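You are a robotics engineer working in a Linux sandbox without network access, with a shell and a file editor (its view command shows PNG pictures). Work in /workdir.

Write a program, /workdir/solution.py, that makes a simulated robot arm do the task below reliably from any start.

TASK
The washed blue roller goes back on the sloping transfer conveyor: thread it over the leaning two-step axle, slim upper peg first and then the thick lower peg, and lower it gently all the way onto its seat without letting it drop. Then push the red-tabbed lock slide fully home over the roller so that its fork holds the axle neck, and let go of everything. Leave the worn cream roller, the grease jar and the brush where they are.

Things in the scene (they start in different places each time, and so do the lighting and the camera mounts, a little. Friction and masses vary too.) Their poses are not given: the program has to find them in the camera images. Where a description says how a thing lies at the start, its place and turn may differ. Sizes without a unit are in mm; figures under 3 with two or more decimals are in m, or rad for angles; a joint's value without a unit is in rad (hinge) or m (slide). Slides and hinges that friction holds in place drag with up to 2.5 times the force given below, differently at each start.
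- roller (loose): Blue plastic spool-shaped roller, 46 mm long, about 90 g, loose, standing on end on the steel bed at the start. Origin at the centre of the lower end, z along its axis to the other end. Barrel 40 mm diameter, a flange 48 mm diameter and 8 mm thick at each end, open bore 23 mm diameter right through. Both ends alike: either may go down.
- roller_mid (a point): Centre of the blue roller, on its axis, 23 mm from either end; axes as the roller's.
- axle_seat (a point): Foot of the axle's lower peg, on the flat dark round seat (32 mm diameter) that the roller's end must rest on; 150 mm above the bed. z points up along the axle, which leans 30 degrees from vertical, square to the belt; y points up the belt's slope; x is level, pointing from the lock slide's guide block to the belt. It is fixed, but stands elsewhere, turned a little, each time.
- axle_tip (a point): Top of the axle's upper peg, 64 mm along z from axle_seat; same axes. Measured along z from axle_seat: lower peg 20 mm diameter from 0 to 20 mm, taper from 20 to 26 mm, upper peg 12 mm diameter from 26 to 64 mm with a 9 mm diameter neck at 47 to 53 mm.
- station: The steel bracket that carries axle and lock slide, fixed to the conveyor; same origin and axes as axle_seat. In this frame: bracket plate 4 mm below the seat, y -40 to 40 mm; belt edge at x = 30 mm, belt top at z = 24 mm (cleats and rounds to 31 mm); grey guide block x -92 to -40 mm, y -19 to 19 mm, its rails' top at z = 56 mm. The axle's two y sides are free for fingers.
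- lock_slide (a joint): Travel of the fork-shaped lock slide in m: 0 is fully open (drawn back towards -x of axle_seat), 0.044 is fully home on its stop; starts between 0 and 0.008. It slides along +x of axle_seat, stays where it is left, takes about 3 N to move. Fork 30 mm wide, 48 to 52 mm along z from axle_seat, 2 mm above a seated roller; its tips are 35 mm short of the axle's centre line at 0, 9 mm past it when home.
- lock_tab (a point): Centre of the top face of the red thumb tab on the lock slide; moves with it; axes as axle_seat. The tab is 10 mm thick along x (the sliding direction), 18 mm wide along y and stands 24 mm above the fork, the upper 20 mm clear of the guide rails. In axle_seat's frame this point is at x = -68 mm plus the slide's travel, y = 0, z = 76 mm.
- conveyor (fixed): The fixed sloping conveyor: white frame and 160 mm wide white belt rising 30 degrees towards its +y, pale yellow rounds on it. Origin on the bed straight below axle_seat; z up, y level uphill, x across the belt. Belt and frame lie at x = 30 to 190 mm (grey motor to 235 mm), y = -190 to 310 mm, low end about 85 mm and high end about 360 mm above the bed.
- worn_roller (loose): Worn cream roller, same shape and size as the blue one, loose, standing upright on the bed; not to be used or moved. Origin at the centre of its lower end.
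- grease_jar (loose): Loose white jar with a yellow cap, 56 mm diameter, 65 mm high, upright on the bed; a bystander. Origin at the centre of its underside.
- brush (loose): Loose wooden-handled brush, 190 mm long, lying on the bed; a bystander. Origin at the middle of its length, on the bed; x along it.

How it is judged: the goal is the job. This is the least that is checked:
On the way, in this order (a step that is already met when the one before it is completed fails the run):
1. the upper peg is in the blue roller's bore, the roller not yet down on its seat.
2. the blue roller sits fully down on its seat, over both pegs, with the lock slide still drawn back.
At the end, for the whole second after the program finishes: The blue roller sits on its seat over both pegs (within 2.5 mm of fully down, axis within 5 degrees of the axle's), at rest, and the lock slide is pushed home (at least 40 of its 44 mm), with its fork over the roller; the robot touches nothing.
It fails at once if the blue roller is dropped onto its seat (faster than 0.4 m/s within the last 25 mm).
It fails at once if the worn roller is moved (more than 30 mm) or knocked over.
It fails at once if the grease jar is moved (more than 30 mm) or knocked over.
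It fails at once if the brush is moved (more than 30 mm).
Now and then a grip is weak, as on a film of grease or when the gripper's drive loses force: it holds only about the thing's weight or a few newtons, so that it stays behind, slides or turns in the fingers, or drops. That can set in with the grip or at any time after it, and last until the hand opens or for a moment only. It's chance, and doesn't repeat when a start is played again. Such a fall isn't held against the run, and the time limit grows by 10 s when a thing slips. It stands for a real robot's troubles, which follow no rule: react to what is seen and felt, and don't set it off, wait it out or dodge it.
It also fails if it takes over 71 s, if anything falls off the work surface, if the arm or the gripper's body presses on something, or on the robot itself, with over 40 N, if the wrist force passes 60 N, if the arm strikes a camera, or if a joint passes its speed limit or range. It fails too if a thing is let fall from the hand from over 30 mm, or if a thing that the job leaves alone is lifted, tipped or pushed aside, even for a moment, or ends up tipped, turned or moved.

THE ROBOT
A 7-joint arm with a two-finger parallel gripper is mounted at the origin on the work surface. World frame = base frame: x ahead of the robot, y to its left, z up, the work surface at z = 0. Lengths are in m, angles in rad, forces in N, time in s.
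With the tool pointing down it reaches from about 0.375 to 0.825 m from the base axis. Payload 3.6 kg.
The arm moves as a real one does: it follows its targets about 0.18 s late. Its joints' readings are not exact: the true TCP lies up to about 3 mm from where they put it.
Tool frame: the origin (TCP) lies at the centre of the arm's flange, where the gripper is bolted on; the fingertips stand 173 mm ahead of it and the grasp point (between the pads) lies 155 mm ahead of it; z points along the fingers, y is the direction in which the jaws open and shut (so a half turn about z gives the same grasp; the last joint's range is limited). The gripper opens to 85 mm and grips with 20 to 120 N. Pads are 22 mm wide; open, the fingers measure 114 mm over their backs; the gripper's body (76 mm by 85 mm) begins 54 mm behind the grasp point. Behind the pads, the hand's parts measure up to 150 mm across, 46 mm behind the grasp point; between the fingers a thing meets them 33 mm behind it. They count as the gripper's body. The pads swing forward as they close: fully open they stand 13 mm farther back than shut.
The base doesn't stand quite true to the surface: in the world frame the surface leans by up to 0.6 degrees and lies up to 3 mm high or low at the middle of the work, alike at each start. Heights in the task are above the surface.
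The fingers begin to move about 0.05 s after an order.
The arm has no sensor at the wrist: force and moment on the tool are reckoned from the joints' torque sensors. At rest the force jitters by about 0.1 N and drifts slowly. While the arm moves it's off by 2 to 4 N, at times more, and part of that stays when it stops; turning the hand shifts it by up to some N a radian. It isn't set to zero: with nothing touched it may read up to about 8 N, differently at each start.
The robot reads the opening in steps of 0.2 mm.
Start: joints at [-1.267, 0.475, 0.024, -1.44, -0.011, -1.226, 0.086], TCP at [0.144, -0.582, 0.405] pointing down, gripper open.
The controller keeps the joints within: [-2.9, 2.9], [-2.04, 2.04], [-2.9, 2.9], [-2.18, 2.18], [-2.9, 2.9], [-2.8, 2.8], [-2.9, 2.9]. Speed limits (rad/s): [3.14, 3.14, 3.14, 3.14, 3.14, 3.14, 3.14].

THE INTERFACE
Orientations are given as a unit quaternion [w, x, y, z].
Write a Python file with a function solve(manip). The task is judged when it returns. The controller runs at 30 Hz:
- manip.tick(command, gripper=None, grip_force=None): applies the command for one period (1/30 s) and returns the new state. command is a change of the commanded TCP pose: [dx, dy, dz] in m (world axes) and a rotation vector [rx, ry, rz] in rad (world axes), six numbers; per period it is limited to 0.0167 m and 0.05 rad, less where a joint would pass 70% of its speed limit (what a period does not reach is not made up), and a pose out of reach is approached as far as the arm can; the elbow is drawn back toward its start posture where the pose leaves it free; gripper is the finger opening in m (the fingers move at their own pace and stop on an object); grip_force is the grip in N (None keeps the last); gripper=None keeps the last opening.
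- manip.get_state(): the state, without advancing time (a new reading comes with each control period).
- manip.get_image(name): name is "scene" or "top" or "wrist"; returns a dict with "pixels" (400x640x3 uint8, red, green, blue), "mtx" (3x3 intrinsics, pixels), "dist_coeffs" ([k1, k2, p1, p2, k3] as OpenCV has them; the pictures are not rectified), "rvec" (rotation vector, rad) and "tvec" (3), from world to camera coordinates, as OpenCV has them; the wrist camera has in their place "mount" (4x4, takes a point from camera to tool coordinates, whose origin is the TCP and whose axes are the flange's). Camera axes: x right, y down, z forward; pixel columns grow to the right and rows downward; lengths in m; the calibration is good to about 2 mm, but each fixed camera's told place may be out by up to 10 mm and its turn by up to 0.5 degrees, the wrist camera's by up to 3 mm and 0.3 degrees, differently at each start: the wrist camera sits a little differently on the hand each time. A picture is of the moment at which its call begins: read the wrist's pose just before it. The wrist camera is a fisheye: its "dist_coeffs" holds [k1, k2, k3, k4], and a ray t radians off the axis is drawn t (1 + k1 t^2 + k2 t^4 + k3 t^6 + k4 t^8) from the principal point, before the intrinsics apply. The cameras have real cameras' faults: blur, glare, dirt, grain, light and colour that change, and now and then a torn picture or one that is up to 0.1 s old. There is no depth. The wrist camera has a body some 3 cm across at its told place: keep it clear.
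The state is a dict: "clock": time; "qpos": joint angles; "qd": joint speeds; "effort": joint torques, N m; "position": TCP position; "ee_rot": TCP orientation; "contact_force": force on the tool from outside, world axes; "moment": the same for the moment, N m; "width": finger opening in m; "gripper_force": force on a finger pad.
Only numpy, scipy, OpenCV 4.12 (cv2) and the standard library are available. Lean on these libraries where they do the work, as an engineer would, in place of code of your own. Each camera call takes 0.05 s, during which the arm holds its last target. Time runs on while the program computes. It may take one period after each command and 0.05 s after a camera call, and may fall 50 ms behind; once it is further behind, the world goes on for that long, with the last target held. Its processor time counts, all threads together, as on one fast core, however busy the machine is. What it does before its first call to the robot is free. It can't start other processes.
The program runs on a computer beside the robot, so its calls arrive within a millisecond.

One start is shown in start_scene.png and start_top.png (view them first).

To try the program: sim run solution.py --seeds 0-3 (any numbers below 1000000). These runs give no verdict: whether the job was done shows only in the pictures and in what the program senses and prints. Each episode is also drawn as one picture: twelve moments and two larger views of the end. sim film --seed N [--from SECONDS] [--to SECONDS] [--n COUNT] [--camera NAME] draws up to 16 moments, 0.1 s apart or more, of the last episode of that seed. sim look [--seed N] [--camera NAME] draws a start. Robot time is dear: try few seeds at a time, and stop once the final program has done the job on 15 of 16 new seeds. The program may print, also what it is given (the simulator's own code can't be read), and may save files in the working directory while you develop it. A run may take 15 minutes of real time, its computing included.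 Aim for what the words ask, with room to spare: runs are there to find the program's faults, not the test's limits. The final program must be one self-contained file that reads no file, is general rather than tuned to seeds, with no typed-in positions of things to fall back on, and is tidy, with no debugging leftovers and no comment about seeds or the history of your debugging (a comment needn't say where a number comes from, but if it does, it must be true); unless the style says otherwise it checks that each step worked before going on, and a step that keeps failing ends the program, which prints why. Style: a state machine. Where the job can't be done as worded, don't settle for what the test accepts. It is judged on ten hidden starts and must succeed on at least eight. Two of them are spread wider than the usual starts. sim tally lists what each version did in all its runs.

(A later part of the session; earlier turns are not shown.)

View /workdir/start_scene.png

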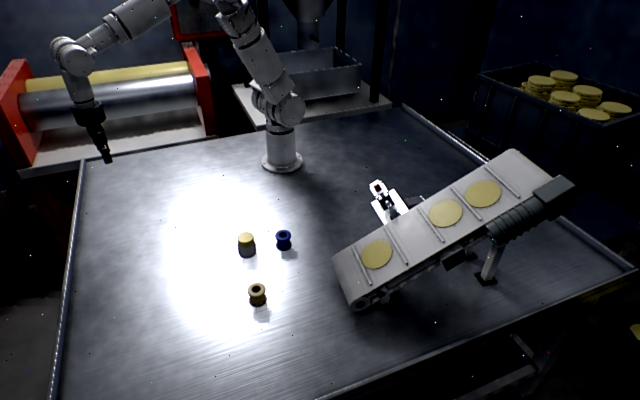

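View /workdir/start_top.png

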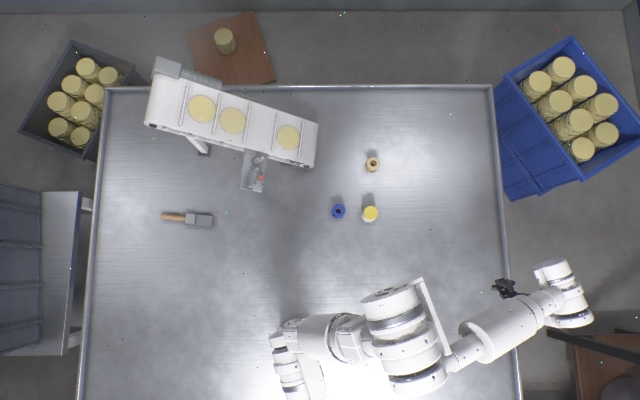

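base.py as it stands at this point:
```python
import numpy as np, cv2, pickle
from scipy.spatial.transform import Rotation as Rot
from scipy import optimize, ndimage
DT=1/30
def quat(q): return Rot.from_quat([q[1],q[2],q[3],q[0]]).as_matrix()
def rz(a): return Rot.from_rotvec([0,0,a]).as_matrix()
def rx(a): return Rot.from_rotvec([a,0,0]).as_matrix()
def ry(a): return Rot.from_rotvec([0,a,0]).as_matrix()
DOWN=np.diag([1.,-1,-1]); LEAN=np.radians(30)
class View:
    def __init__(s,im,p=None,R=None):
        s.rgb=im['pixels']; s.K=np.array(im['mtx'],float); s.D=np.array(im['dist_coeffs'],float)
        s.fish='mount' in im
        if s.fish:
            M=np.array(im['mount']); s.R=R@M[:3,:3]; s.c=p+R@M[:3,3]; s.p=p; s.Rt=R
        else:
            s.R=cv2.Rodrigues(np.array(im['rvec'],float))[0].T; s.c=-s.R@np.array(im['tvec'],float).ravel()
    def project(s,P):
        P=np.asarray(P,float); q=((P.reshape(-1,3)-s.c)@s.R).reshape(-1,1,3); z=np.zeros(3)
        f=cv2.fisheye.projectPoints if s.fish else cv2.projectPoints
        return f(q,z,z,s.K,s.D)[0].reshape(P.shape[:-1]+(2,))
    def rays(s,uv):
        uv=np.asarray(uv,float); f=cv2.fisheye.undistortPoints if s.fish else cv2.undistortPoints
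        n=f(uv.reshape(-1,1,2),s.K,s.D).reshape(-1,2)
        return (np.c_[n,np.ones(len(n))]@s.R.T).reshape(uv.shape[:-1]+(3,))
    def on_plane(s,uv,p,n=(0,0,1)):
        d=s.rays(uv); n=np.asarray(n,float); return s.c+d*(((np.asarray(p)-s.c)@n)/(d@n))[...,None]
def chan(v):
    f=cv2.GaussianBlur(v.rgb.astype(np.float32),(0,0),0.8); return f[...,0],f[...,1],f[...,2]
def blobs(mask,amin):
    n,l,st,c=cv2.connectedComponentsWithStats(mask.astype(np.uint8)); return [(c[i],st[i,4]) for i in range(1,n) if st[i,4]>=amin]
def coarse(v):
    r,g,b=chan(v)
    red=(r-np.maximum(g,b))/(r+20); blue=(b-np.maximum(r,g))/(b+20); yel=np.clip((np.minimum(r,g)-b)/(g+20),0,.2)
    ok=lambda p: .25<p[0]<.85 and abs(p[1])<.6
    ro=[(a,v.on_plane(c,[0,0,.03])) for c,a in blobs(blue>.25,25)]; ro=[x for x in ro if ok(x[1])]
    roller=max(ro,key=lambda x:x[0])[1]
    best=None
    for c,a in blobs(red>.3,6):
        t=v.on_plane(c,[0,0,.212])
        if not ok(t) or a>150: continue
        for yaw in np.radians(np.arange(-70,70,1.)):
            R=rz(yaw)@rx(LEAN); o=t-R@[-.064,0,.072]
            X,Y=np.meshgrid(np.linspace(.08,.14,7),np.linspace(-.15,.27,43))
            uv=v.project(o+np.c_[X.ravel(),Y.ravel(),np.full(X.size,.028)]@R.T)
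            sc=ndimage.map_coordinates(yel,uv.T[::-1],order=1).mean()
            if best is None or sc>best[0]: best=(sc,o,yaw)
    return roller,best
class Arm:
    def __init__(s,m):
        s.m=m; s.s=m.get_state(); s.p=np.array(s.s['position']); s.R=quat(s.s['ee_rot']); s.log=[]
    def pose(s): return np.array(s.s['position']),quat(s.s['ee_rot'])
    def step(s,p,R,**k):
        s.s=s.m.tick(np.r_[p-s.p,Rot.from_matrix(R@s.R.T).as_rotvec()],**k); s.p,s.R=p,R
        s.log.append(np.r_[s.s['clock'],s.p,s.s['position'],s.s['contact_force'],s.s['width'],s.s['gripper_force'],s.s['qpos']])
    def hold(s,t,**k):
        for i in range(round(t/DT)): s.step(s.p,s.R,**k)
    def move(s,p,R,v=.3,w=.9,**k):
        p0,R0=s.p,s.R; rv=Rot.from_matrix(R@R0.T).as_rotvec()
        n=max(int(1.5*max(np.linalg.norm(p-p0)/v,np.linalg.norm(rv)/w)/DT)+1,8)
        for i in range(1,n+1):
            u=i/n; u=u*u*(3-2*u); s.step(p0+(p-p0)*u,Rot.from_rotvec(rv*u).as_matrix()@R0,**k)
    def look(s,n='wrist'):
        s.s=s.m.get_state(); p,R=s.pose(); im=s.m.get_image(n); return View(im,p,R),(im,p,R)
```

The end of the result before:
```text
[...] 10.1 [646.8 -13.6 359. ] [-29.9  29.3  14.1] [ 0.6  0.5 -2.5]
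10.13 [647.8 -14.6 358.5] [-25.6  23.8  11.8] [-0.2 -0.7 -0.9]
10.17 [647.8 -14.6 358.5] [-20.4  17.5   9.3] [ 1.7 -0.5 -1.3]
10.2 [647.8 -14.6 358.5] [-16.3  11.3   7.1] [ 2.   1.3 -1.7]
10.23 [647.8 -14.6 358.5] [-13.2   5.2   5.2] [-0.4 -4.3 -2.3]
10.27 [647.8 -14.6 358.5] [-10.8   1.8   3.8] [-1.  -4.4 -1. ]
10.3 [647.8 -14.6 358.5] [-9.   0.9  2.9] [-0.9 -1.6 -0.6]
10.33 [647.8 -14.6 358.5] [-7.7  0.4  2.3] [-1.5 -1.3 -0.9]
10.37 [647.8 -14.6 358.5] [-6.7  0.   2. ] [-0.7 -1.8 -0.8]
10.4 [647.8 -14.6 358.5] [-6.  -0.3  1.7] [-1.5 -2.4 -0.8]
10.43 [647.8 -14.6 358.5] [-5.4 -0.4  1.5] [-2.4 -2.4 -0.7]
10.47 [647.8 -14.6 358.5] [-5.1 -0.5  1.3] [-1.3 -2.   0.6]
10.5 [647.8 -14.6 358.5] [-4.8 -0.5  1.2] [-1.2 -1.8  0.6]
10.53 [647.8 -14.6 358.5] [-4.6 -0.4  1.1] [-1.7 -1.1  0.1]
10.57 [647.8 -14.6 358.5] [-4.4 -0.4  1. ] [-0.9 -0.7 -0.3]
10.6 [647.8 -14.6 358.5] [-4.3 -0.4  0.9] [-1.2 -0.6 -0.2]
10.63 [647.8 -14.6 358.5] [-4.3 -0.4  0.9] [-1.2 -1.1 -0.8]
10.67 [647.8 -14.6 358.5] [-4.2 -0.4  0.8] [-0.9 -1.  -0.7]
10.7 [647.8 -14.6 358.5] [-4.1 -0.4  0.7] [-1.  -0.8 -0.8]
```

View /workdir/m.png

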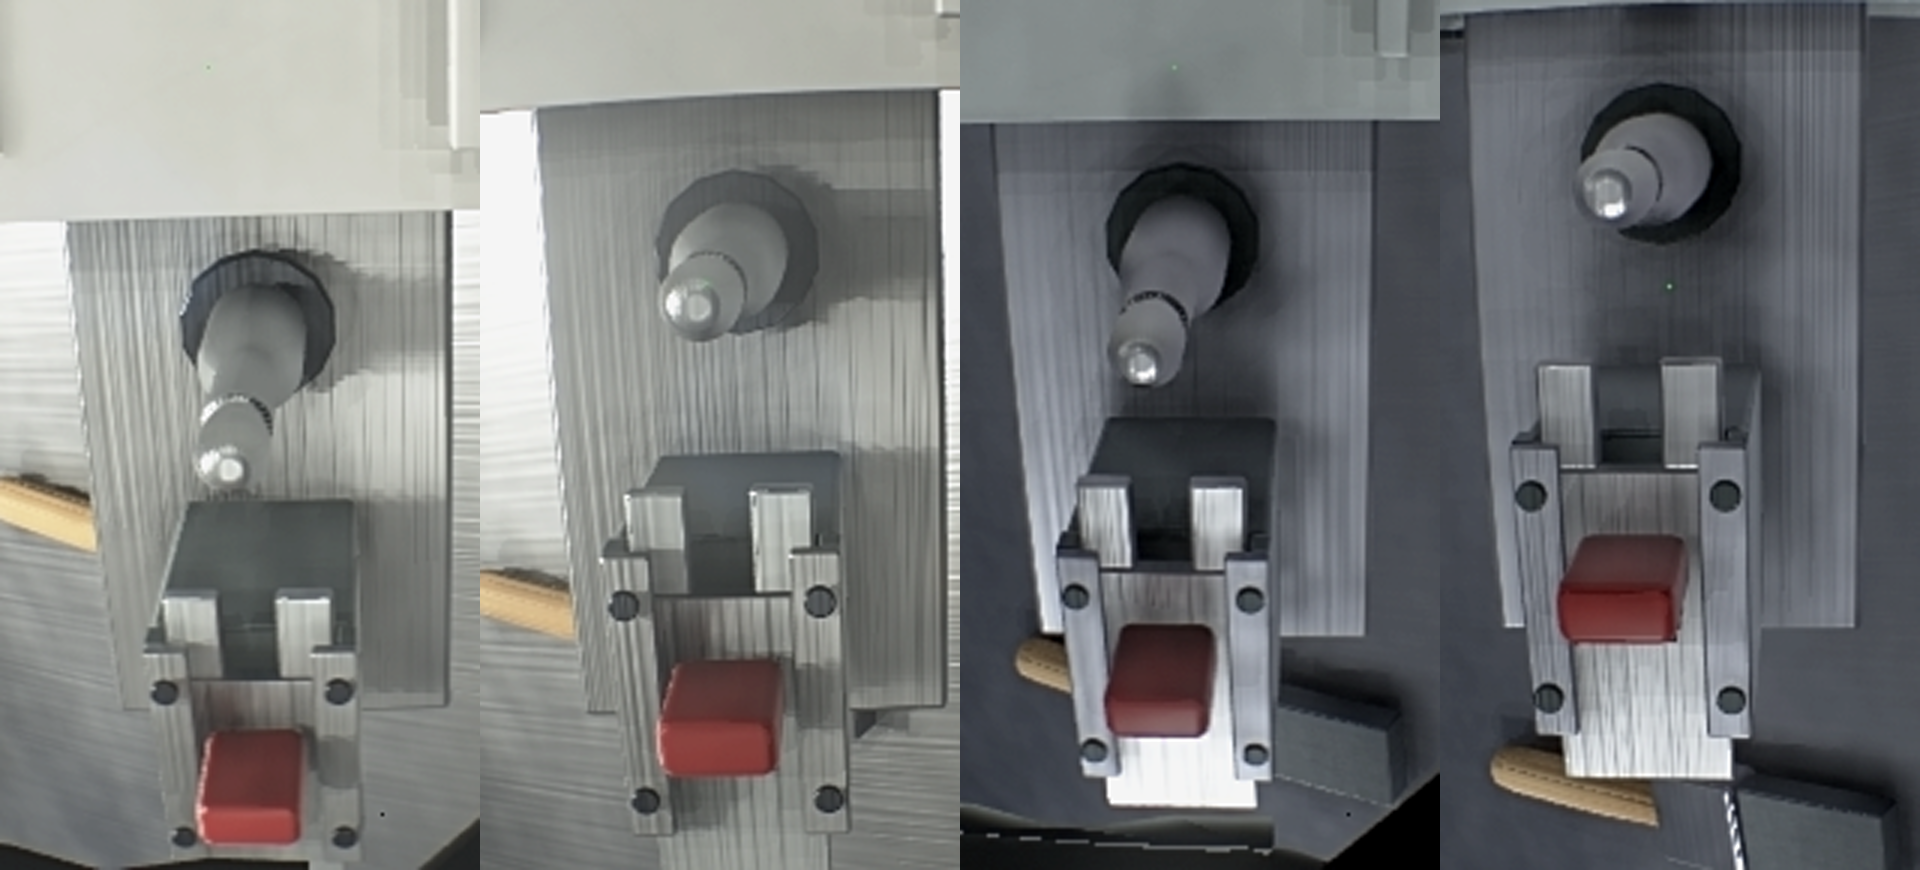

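```bash
cd /workdir; cat > vis.py <<'E'
from base import *
def circle(c,r,a0=0,a1=360,n=24):
    a=np.radians(np.linspace(a0,a1,n,endpoint=False)); o=np.c_[np.cos(a),np.sin(a),0*a]
    return np.asarray(c)*1e-3+r*1e-3*o, np.c_[-o[:,1],o[:,0],0*a]
def line(a,b,n):
    a,b=np.array(a)*1e-3,np.array(b)*1e-3
    return np.linspace(a,b,n), np.tile((b-a)/np.linalg.norm(b-a),(n,1))
def find_edges(v,img,P,T,pol,reach):
    uv=v.project(P); t=v.project(P+1e-4*T)-uv; t/=np.linalg.norm(t,axis=1)[:,None]
    n=np.c_[-t[:,1],t[:,0]]
    s=np.arange(-reach-1,reach+1.01,.5)
    q=uv[:,None,None]+n[:,None,None]*s[None,:,None,None]+t[:,None,None]*np.array([-1,0,1.])[None,None,:,None]
    prof=ndimage.map_coordinates(img,[q[...,1],q[...,0]],order=1,mode='nearest').mean(2)
    g=np.gradient(prof,axis=1); g=np.where(pol[:,None]==0,abs(g),g*pol[:,None])
    i=np.argmax((g*(1-.4*(s/(reach+1))**2))[:,1:-1],1)+1; k=np.arange(len(i))
    a,b,c=g[k,i-1],g[k,i],g[k,i+1]
    off=s[i]+.5*np.clip(.5*(a-c)/np.minimum(a-2*b+c,-1e-9),-1,1)
    ok=(b>.008)&(uv>3).all(1)&(uv<[636,396]).all(1)
    return uv+n*off[:,None],n,ok
def frame(x): return rz(x[3])@rx(LEAN)
def loggray(v): return np.log(cv2.GaussianBlur(v.rgb.astype(np.float32).mean(2),(0,0),.7)+10)
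E
cat > t2.py <<'E'
from vis import *
import glob
np.set_printoptions(precision=2,suppress=True,linewidth=200)
parts=[(circle((0,0,0),15.8,-110,110,30),1),(line((30,-110,24),(30,110,24),40),0),(line((-85,-40,-4),(20,-40,-4),20),0),(line((-85,40,-4),(20,40,-4),20),0)]
P=np.vstack([p[0][0] for p in parts]);T=np.vstack([p[0][1] for p in parts]);pol=np.concatenate([np.full(len(p[0][0]),p[1]) for p in parts])
cs=[]
for k,f in enumerate(sorted(glob.glob('d/p1*'))):
    d=pickle.load(open(f,'rb')); _,o,yaw=d['c']
    vs=[View(*d[n]) for n in ['s0','s1','s3']]
    v=vs[0]; r,g,b=chan(v); c=max(blobs((r-np.maximum(g,b))/(r+20)>.25,50),key=lambda x:x[1])[0]
    S=rz(yaw)@rx(LEAN); t=np.array([-.064,0,.066]); o2=v.on_plane(c,o+S@t)-S@t
    x=np.r_[o2,yaw]; print(o*1e3,o2*1e3)
    for reach in [12,8,5,3,3]:
        S=frame(x); E=[find_edges(v,loggray(v),x[:3]+P@S.T,T@S.T,pol,reach) for v in vs]
        res=lambda x:np.concatenate([((v.project(x[:3]+P@frame(x).T)-e)*n).sum(1)*ok for v,(e,n,ok) in zip(vs,E)])
        x=optimize.least_squares(res,x,loss='cauchy',f_scale=reach/4,x_scale=[1e-3]*3+[.01]).x
        print(x[:3]*1e3,np.degrees(x[3]),np.median(abs(res(x))))
    S=frame(x)
    for v,(e,n,ok) in zip(vs,E):
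        im=cv2.resize(cv2.convertScaleAbs(v.rgb[...,::-1],alpha=1.4),None,fx=3,fy=3,interpolation=cv2.INTER_CUBIC)
        for p,q in zip(e[ok],v.project(x[:3]+P@S.T)[ok]):
            cv2.circle(im,tuple((p*3+1).astype(int)),2,(0,255,0),-1);cv2.circle(im,tuple((q*3+1).astype(int)),1,(0,0,255),-1)
        u=int(v.project(x[:3])[0]*3); cs.append(im[250:,u-320:u+280])
        g=loggray(v); bh=cv2.morphologyEx(g,cv2.MORPH_BLACKHAT,cv2.getStructuringElement(cv2.MORPH_ELLIPSE,(13,13)))
        m=cv2.morphologyEx((bh>.35).astype(np.uint8),cv2.MORPH_OPEN,cv2.getStructuringElement(cv2.MORPH_ELLIPSE,(5,5)))
        for c,a in blobs(m,20):
            p=(v.on_plane(c,x[:3]+S@[0,0,.057],S[:,2])-x[:3])@S*1e3
            if -95<p[0]<-40 and 12<abs(p[1])<20: print('   ',p,a)
cv2.imwrite('m.png',np.vstack([np.hstack(cs[:3]),np.hstack(cs[3:])]))
E
python3 t2.py
```

View /workdir/m.png

```text
[574.51 203.61 149.65] [555.69 204.85 149.65]
[559.72 203.74 149.22] -9.980498652449903 0.5272221666976326
[559.78 203.66 149.21] -10.012542031979907 0.5020017294925004
[559.78 203.61 149.24] -9.996072517292479 0.4940864303928505
[559.77 203.55 149.25] -9.98274559862042 0.48165785103981307
[559.76 203.58 149.22] -9.981710649639856 0.4774307853556753
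    [-49.21  15.87  57.  ] 34
    [-49.03 -15.29  57.  ] 37
    [-85.42  15.85  57.  ] 28
    [-85.62 -15.32  57.  ] 35
    [-50.26  15.83  57.  ] 51
    [-50.09 -15.79  57.  ] 60
    [-86.58  15.48  57.  ] 32
    [-86.68 -15.77  57.  ] 39
    [-49.89  16.32  57.  ] 44
    [-50.06 -15.02  57.  ] 49
    [-86.5 -15.2  57. ] 40
[675.72 161.52 149.65] [679.36 168.11 149.65]
[678.97 168.62 147.62] -9.821750909914705 0.6601322590731178
[678.97 168.66 147.56] -9.820216474357697 0.6663779739594693
[678.97 168.58 147.7 ] -9.824546540397952 0.6592335081616949
[678.99 168.44 147.95] -9.835963473526967 0.6413946018518086
[678.99 168.42 147.98] -9.83173920600357 0.6329596293945543
    [-49.17  15.51  57.  ] 44
    [-49.03 -16.19  57.  ] 44
    [-85.46  14.9   57.  ] 42
    [-85.38 -16.24  57.  ] 34
    [-50.24  15.16  57.  ] 62
    [-49.94 -16.64  57.  ] 65
    [-86.92  14.84  57.  ] 52
    [-86.84 -16.73  57.  ] 41
    [-50.62 -15.55  57.  ] 60
    [-87.31 -15.61  57.  ] 44
```

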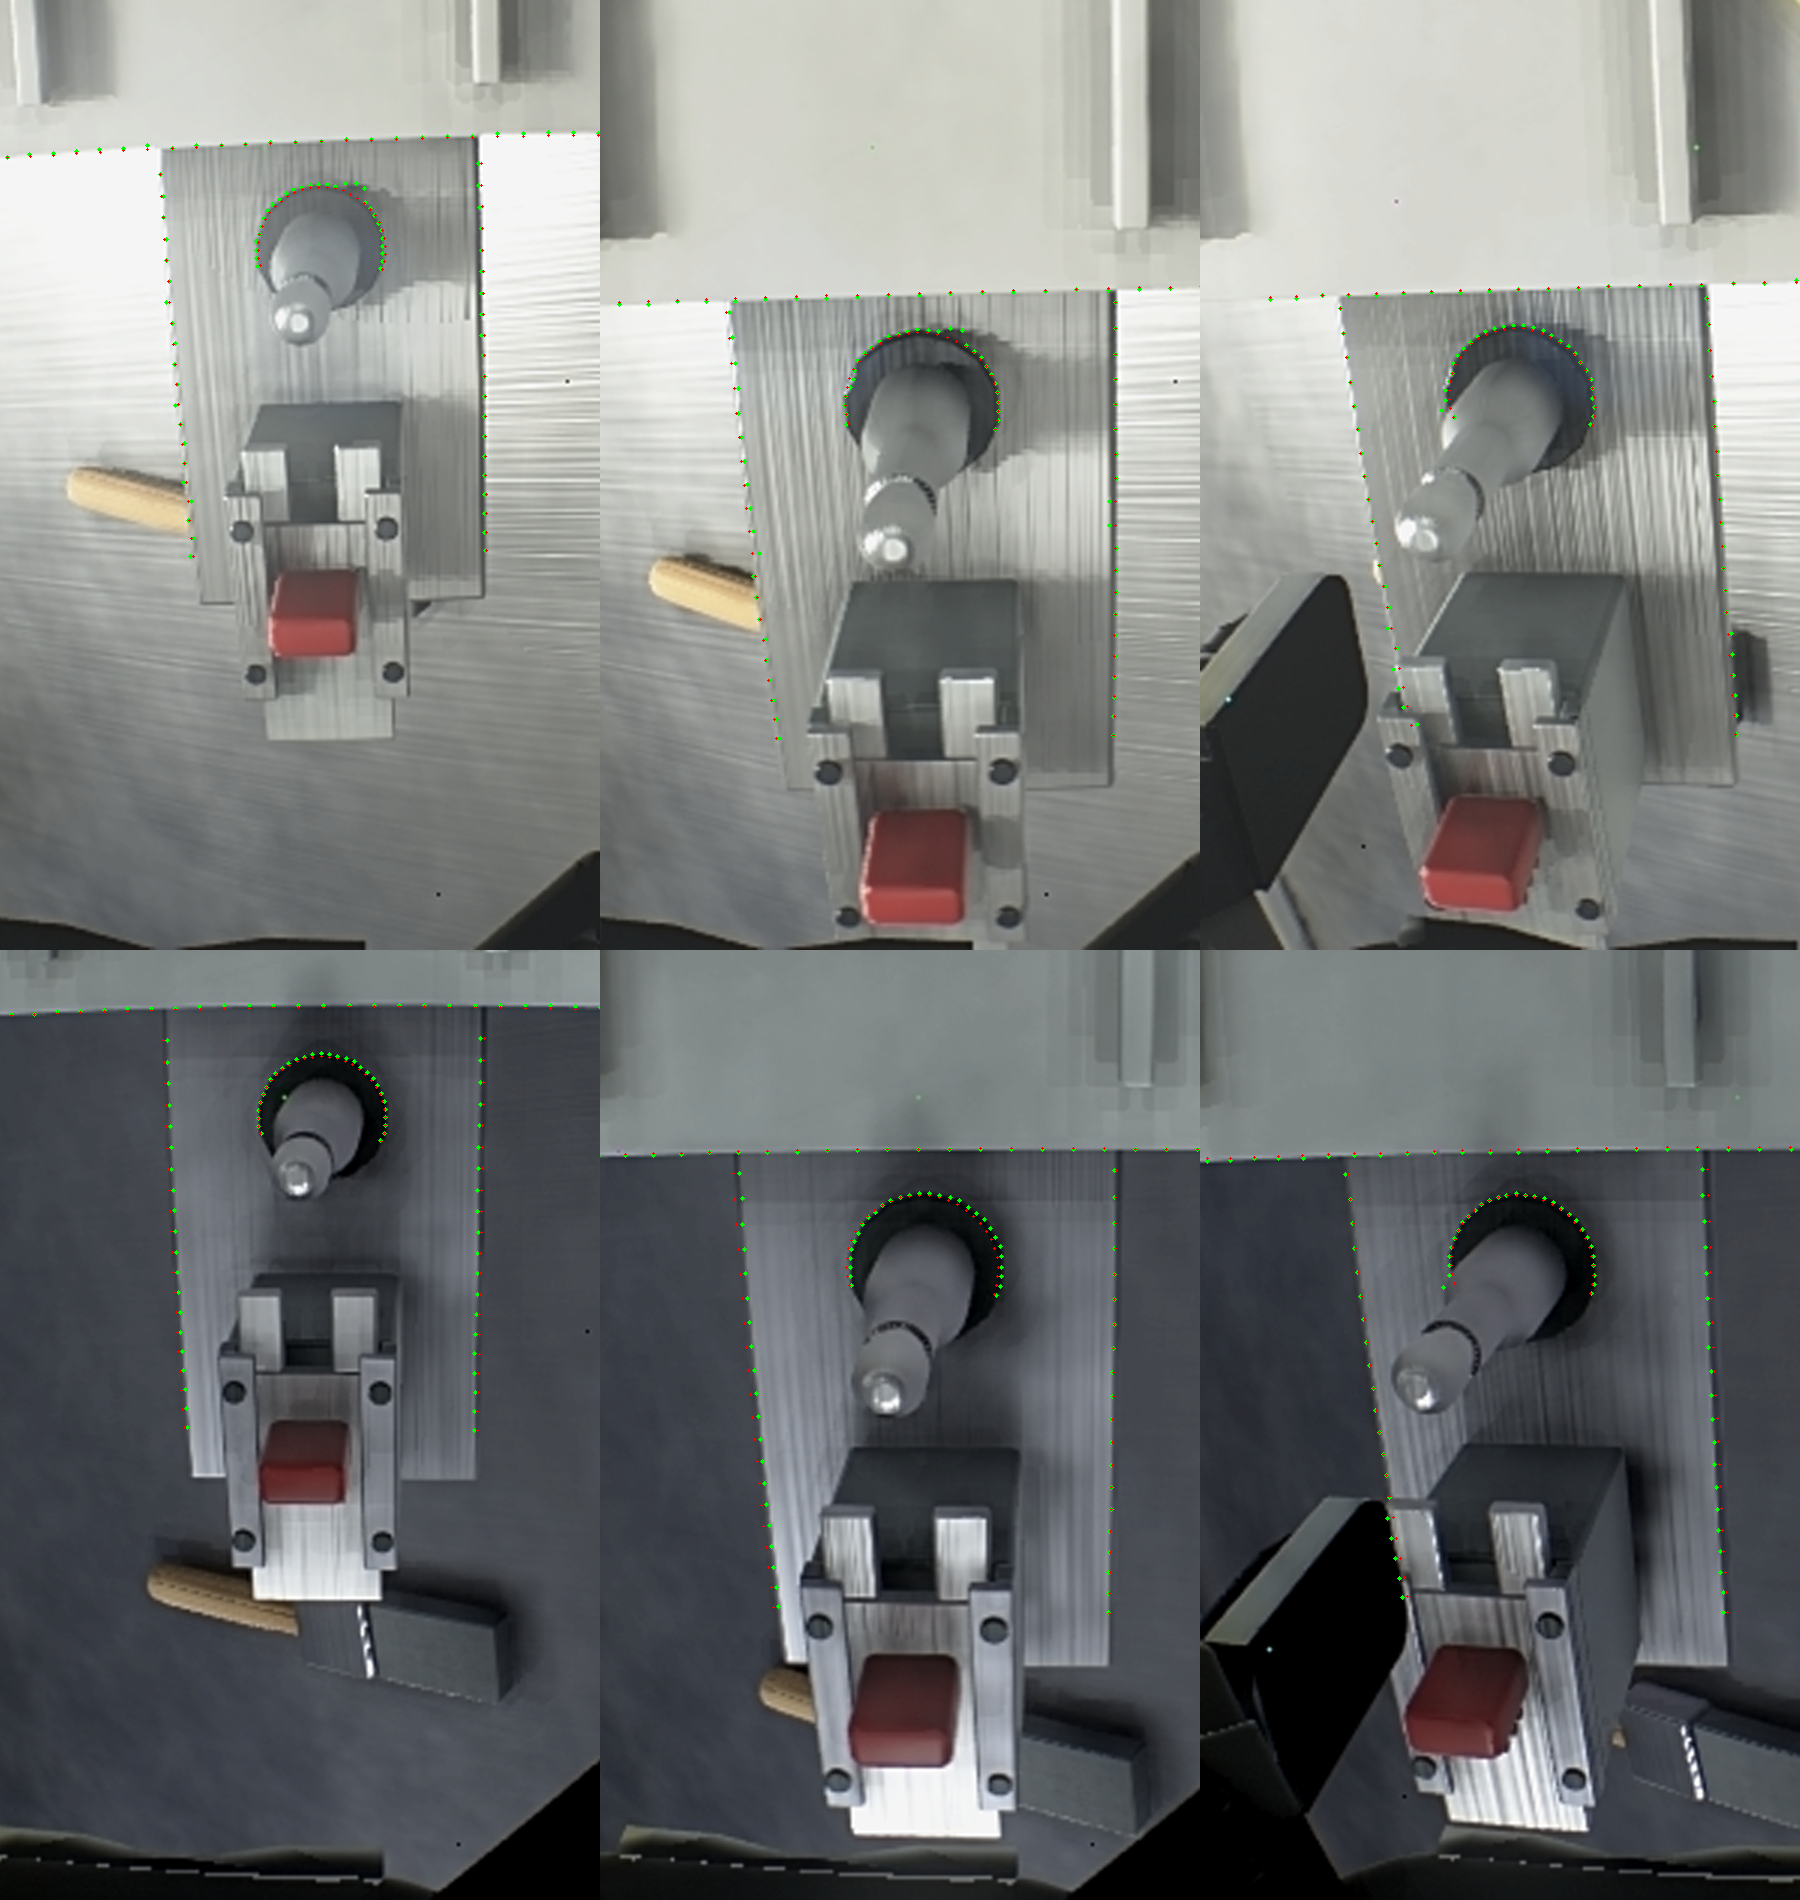

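```bash
cd /workdir; cat >> vis.py <<'E'
def blueness(v):
    r,g,b=chan(v); return (b-(r+g)/2)/(b+15)
def basis(a):
    u=np.cross(a,[0,1,0] if abs(a[1])<.9 else [1,0,0]); u/=np.linalg.norm(u); return np.c_[u,np.cross(a,u),a]
RIMP=np.vstack([circle((0,0,z),24,n=48)[0] for z in (23,-23)])
ANG=np.linspace(0,2*np.pi,48,endpoint=False); DIRS=np.c_[np.cos(ANG),np.sin(ANG)]
def blue_hull(v,thr=.3):
    m=cv2.morphologyEx((blueness(v)>thr).astype(np.uint8),cv2.MORPH_OPEN,np.ones((3,3)))
    cs=cv2.findContours(m,cv2.RETR_EXTERNAL,cv2.CHAIN_APPROX_NONE)[0]
    return max(cs,key=cv2.contourArea)[:,0].astype(float)
E
cat > t3.py <<'E'
from vis import *
import glob
np.set_printoptions(precision=2,suppress=True,linewidth=200)
rows=[]
for k,f in enumerate(sorted(glob.glob('d/p1*'))):
    d=pickle.load(open(f,'rb')); ro=d['c'][0]; cs=[]
    for n in ['r0','r1']:
        v=View(*d[n]); h=blue_hull(v); sup=(h@DIRS.T).max(0)+.5
        def pts(x):
            a=np.r_[x[3:5],1]; a/=np.linalg.norm(a); return v.project(x[:3]+RIMP@basis(a).T)
        s=optimize.least_squares(lambda x:(pts(x)@DIRS.T).max(0)-sup,np.r_[ro,0,0],loss='soft_l1',x_scale=[.001]*3+[.02]*2)
        print(n,s.x[:3]*1e3,np.degrees(s.x[3:]),s.fun.std())
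        u,w=h.mean(0).astype(int); 
        im=cv2.resize(cv2.convertScaleAbs(v.rgb[...,::-1],alpha=1.4),None,fx=3,fy=3,interpolation=cv2.INTER_CUBIC)
        for q in pts(s.x): cv2.circle(im,tuple((q*3+1).astype(int)),1,(0,0,255),-1)
        cs.append(im[w*3-220:w*3+220,u*3-220:u*3+220])
        b=cv2.cvtColor(cv2.resize(np.clip(blueness(v)*300+40,0,255).astype(np.uint8),None,fx=3,fy=3),cv2.COLOR_GRAY2BGR)
        cs.append(b[w*3-220:w*3+220,u*3-220:u*3+220])
    rows.append(np.hstack(cs))
cv2.imwrite('m.png',np.vstack(rows))
E
python3 t3.py
```

View /workdir/m.png

```text
r0 [ 424.21 -228.03   11.13] [-0.1 -1.2] 0.21089881990015724
r1 [ 424.41 -229.72   18.61] [ 0.89 -2.23] 0.2734942954316265
r0 [464.19 -17.53  17.98] [ 0.71 -0.28] 0.1680019002066129
r1 [464.23 -19.23  18.84] [ 1.28 -0.13] 0.33411195409759603
```

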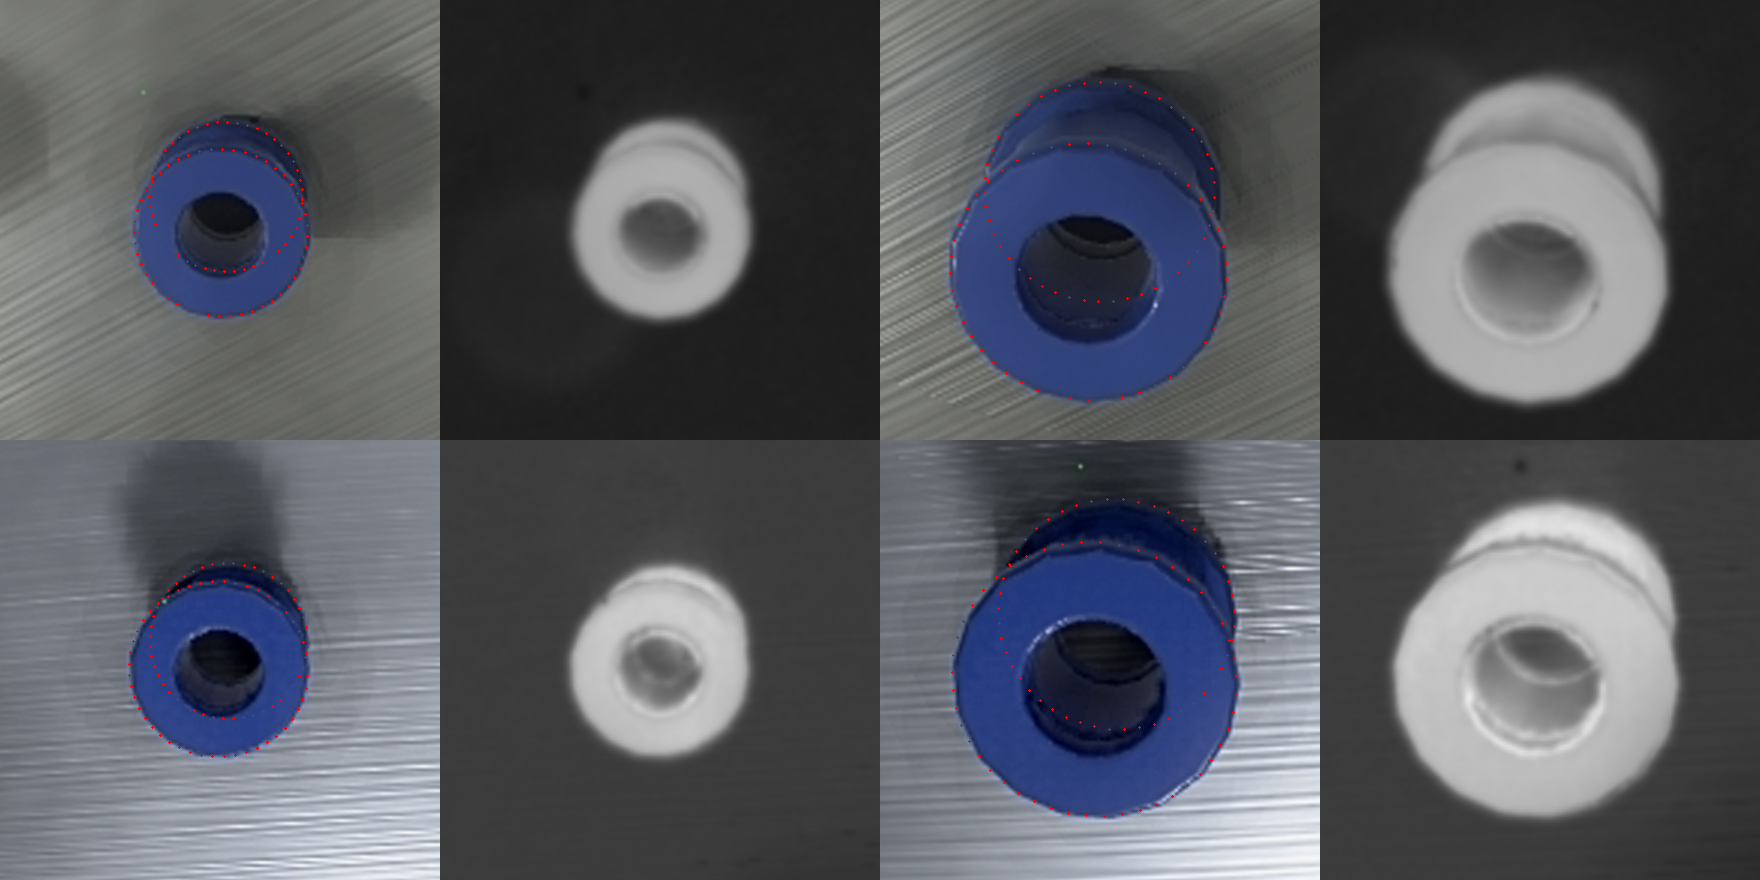

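```bash
cd /workdir; sed -i 's/u=u\*u\*(3-2\*u)/u=u**3*(10-15*u+6*u*u)/; s/n=max(int(1.5\*max/n=max(int(1.9*max/; s/DT)+1,8)/DT)+1,24)/' base.py
cat > p2b.py <<'E'
parts=[(circle((0,0,-3),15.8,-100,100,30),1),(line((30,-110,24),(30,110,24),40),0),(line((-70,-40,-4),(20,-40,-4),20),0),(line((-70,40,-4),(20,40,-4),20),0)]
P=np.vstack([p[0][0] for p in parts]);T=np.vstack([p[0][1] for p in parts]);pol=np.concatenate([np.full(len(p[0][0]),p[1]) for p in parts])
def fit_station(vs,x):
    G=[loggray(v) for v in vs]
    for reach in [12,8,5,3]:
        S=frame(x); E=[find_edges(v,g,x[:3]+P@S.T,T@S.T,pol,reach) for v,g in zip(vs,G)]
        res=lambda x:np.concatenate([((v.project(x[:3]+P@frame(x).T)-e)*n).sum(1)*ok for v,(e,n,ok) in zip(vs,E)])
        x=optimize.least_squares(res,x,loss='cauchy',f_scale=reach/4,x_scale=[1e-3]*3+[.01]).x
    return x
RIMP=np.vstack([circle((0,0,z),23.7,n=48)[0] for z in (23,-23)])
def fit_roller(v,c,A):
    sup=(blue_hull(v)@DIRS.T).max(0)+.5
    def ax(x): a=A@np.r_[x[3:5],1]; return a/np.linalg.norm(a)
    s=optimize.least_squares(lambda x:(v.project(x[:3]+RIMP@basis(ax(x)).T)@DIRS.T).max(0)-sup,np.r_[c,0,0],loss='cauchy',x_scale=[.001]*3+[.02]*2)
    return s.x[:3],ax(s.x),np.median(abs(s.fun))
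def solve(m):
    np.set_printoptions(precision=4,suppress=True,linewidth=200)
    a=Arm(m); v,raw=a.look('top'); out={'top':raw}
    roller,(sc,o,yaw)=coarse(v); S=rz(yaw)@rx(LEAN)
    def snap(n,t=.6):
        a.hold(t); v,out[n]=a.look(); p,R=a.pose(); print(n,round(a.s['clock'],2),p-a.p,a.s['contact_force'],a.s['width'],a.s['gripper_force']); return v
    a.move(o+S@[-.02,0,.32],S@DOWN,v=.45); v=snap('s0',2.5); a.p,a.R=a.pose()
    r,g,b=chan(v); c=max(blobs((r-np.maximum(g,b))/(r+20)>.25,50),key=lambda x:x[1])[0]
    t=np.array([-.064,0,.066]); x=fit_station([v],np.r_[v.on_plane(c,o+S@t)-S@t,yaw]); S=frame(x); o=x[:3]; print(x)
    vs=[]
    for i,q in enumerate([(-.035,-.02,.265),(0,.02,.265),(-.035,.02,.265)]):
        a.move(o+S@q,S@DOWN); vs.append(snap('s%d'%(i+1),1.)); print(fit_station(vs[-1:],x))
    x=fit_station(vs,x); S=frame(x); o=x[:3]; print(x); out['x']=x
    Rr=rz(np.arctan2(roller[1],roller[0]))@DOWN
    a.move(np.r_[roller[:2],.40],Rr); a.move(np.r_[roller[:2],.28],Rr); v=snap('r0')
    c,ax,e=fit_roller(v,roller,np.eye(3)); print(c,ax,e)
    a.move(np.r_[c[:2],.235],Rr); v=snap('r1')
    c,ax,e=fit_roller(v,c,np.eye(3)); print(c,ax,e)
    a.move(c+[0,0,.023+.146],Rr); v=snap('r2')
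    def inhand(v):
        c,ax,e=fit_roller(v,v.p+v.Rt@[0,0,.169],v.Rt); c=(c-v.p)@v.Rt; print('   hand',c,ax@v.Rt,e); return c
    inhand(v)
    a.hold(.6,gripper=0,grip_force=60); inhand(snap('g0'))
    a.move(np.r_[c[:2],.42],Rr); inhand(snap('g1'))
    a.move(o+S@[0,0,.30],S@DOWN); h=inhand(snap('g2'))
    at=lambda z:o+S@[0,0,z+.023]-S@DOWN@h
    a.move(at(.072),S@DOWN); h=inhand(snap('g3',1.))
    f0=np.array(a.s['contact_force']); z=.072; out['i0']=len(a.log)
    while z>-.008:
        z-=.015*DT; a.step(at(z),S@DOWN)
        f=(a.s['contact_force']-f0)@S
        if np.linalg.norm(f)>15: break
    print(z,f); inhand(snap('g4',1.)); out['h']=h
    a.move(at(z+.002),S@DOWN); a.hold(.5,gripper=.066); snap('g5')
    a.move(o+S@[-.02,0,.27],S@DOWN); v=snap('g6'); c,ax,e=fit_roller(v,o+S@[0,0,.023],S); print((c-o)@S,ax@S,e)
    a.move(o+S@[-.092,0,.27],S@DOWN,gripper=0); snap('t0')
    a.move(o+S@[-.092,0,.173+.063],S@DOWN); snap('t1'); f0=np.array(a.s['contact_force']); u=-.092; out['i1']=len(a.log)
    while u<-.032:
        u+=.02*DT; a.step(o+S@[u,0,.236],S@DOWN); f=(a.s['contact_force']-f0)@S
        if np.linalg.norm(f)>18: break
    print(u,f); snap('t2'); a.move(o+S@[u-.008,0,.236],S@DOWN); a.move(o+S@[u-.008,0,.28],S@DOWN); snap('t3',.3)
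    a.hold(.5,gripper=.085); snap('t4',.3)
    out['log']=np.array(a.log); out['c']=(roller,o,yaw)
    pickle.dump(out,open('d/p2_%d.pkl'%int(abs(raw[0]['tvec'][0])*1e5),'wb'))
E
(cat base.py; tail -n +2 vis.py; cat p2b.py) > p2.py; sim run p2.py --seeds 1,6; ls d
```

```text
seed 1: stopped at 6.00 s: the program stopped with an error, or used up its computing time (6.0 s)
  peaks (forces smoothed over 0.04 s; joint_speed as a share of its limit): {'wrist_N': 1.01, 'joint_speed': 0.2}
  printed:
    Traceback (most recent call last):
      File "/workdir/p2.py", line 117, in solve
        r,g,b=chan(v); c=max(blobs((r-np.maximum(g,b))/(r+20)>.25,50),key=lambda x:x[1])[0]
                         ~~~^^^^^^^^^^^^^^^^^^^^^^^^^^^^^^^^^^^^^^^^^^^^^^^^^^^^^^^^^^^^
    ValueError: max() iterable argument is empty
    s0 5.95 [-0.004  -0.0007  0.0004] [ 0.7677  3.0042 -1.882 ] 0.08543999999999999 0.0
seed 6: ran (46.37 s, 0.07 s of it while the program computed)
  peaks (forces smoothed over 0.04 s; joint_speed as a share of its limit): {'wrist_N': 35.6, 'joint_speed': 0.22}
  printed:
    s0 5.68 [-0.004  -0.0007  0.0004] [-3.5131  0.6424 -0.5447] 0.08543999999999999 0.0
    [ 0.521   0.218   0.15   -0.0427]
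    s1 7.53 [-0.0006 -0.0001 -0.0007] [-3.1045  1.0833  2.0143] 0.08543999999999999 0.0
    [ 0.5212  0.2166  0.1512 -0.0439]
    s2 9.38 [ 0.     -0.0002 -0.    ] [-2.6771  0.0627  0.7729] 0.08543999999999999 0.0
    [ 0.5202  0.2165  0.1499 -0.0429]
    s3 11.23 [-0.0004 -0.0004  0.    ] [-2.8405  1.0428  1.625 ] 0.08543999999999999 0.0
    [ 0.5212  0.2167  0.1497 -0.044 ]
    [ 0.5211  0.2155  0.1523 -0.0439]
    r0 15.25 [ 0.0001 -0.     -0.0006] [-1.2697  2.2823  1.8118] 0.08543999999999999 0.0
    [ 0.4428 -0.2882  0.0236] [ 0.1266 -0.0683  0.9896] 0.5027030523362015
    r1 16.7 [ 0.      0.     -0.0003] [-1.2324  1.608   0.5308] 0.08543999999999999 0.0
    [ 0.443  -0.2887  0.0228] [ 0.0849 -0.0165  0.9962] 0.5479840058974474
    r2 18.15 [ 0.      0.0001 -0.    ] [-2.9992  2.4986 -0.8028] 0.08543999999999999 0.0
       hand [-0.     -0.0001  0.1687] [0.0179 0.0343 0.9993] 0.35610562874006746
    g0 19.4 [ 0.0004 -0.0001 -0.0001] [-2.8971  2.6273 14.7606] 0.04539 60.9489842900075
       hand [ 0.0004 -0.0002  0.1681] [0.0105 0.0195 0.9998] 0.42424006720995067
    g1 21.52 [-0.     -0.     -0.0001] [-2.2829  1.3883 -0.5349] 0.04539 61.144647812470794
       hand [-0.0013 -0.0008  0.1703] [0.0797 0.0124 0.9967] 0.24363691308154545
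    g2 24.47 [ 0.0004 -0.0027 -0.    ] [-3.4687  0.3648  0.071 ] 0.04539 61.1717545799911
       hand [0.0033 0.0012 0.1645] [-0.0893 -0.0317  0.9955] 0.6505076131106051
    g3 26.32 [-0.0003 -0.0021 -0.0008] [-3.9584  1.5307 -0.0927] 0.04539 61.169370578136295
       hand [0.0034 0.0012 0.1645] [-0.0881 -0.0339  0.9955] 0.6502257804183671
    -0.002500000000000066 [-1.311   0.8431 16.0812]
    g4 32.33 [ 0.0006 -0.0041  0.003 ] [-10.5146  -9.2156  23.708 ] 0.04539 63.271384220570326
       hand [0.0021 0.0008 0.1639] [-0.0545 -0.0095  0.9985] 0.8324801416366654
    g5 34.28 [ 0.     -0.0008 -0.0001] [-0.5893  2.1884  1.4593] 0.066038 0.0
    g6 35.73 [-0.0002  0.0014 -0.0001] [-2.3794  2.1242  0.6127] 0.066038 0.0
    [-0.0044 -0.0019  0.0225] [0.2219 0.0179 0.9749] 0.5936455484626038
    t0 37.18 [-0.0001 -0.0001  0.0001] [-3.0352  1.8692  0.2196] 0.0 0.0
    t1 38.63 [-0.0002  0.0002 -0.0002] [-4.7267  2.0898  2.0063] 0.0 0.0
    -0.03333333333333338 [-15.8618   2.1288  10.3935]
    t2 42.22 [-0.0036  0.0004 -0.0001] [-31.1512  -1.9595  20.8519] 0.0 13.371305018663406
    t3 44.17 [ 0.0004 -0.0022 -0.0003] [-3.4256  1.1363 -0.0509] 0.0 0.0
    t4 45.02 [-0.      0.0004  0.0001] [-2.7301  1.3461  1.3013] 0.08508399999999999 0.0
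seed 1 drawn, picture: /workdir/pics/film_6_1.png
seed 6 drawn, picture: /workdir/pics/film_6_6.png
2 run
p0_1548.pkl
p0_170.pkl
p1_1548.pkl
p1_5998.pkl
p2_4905.pkl
```

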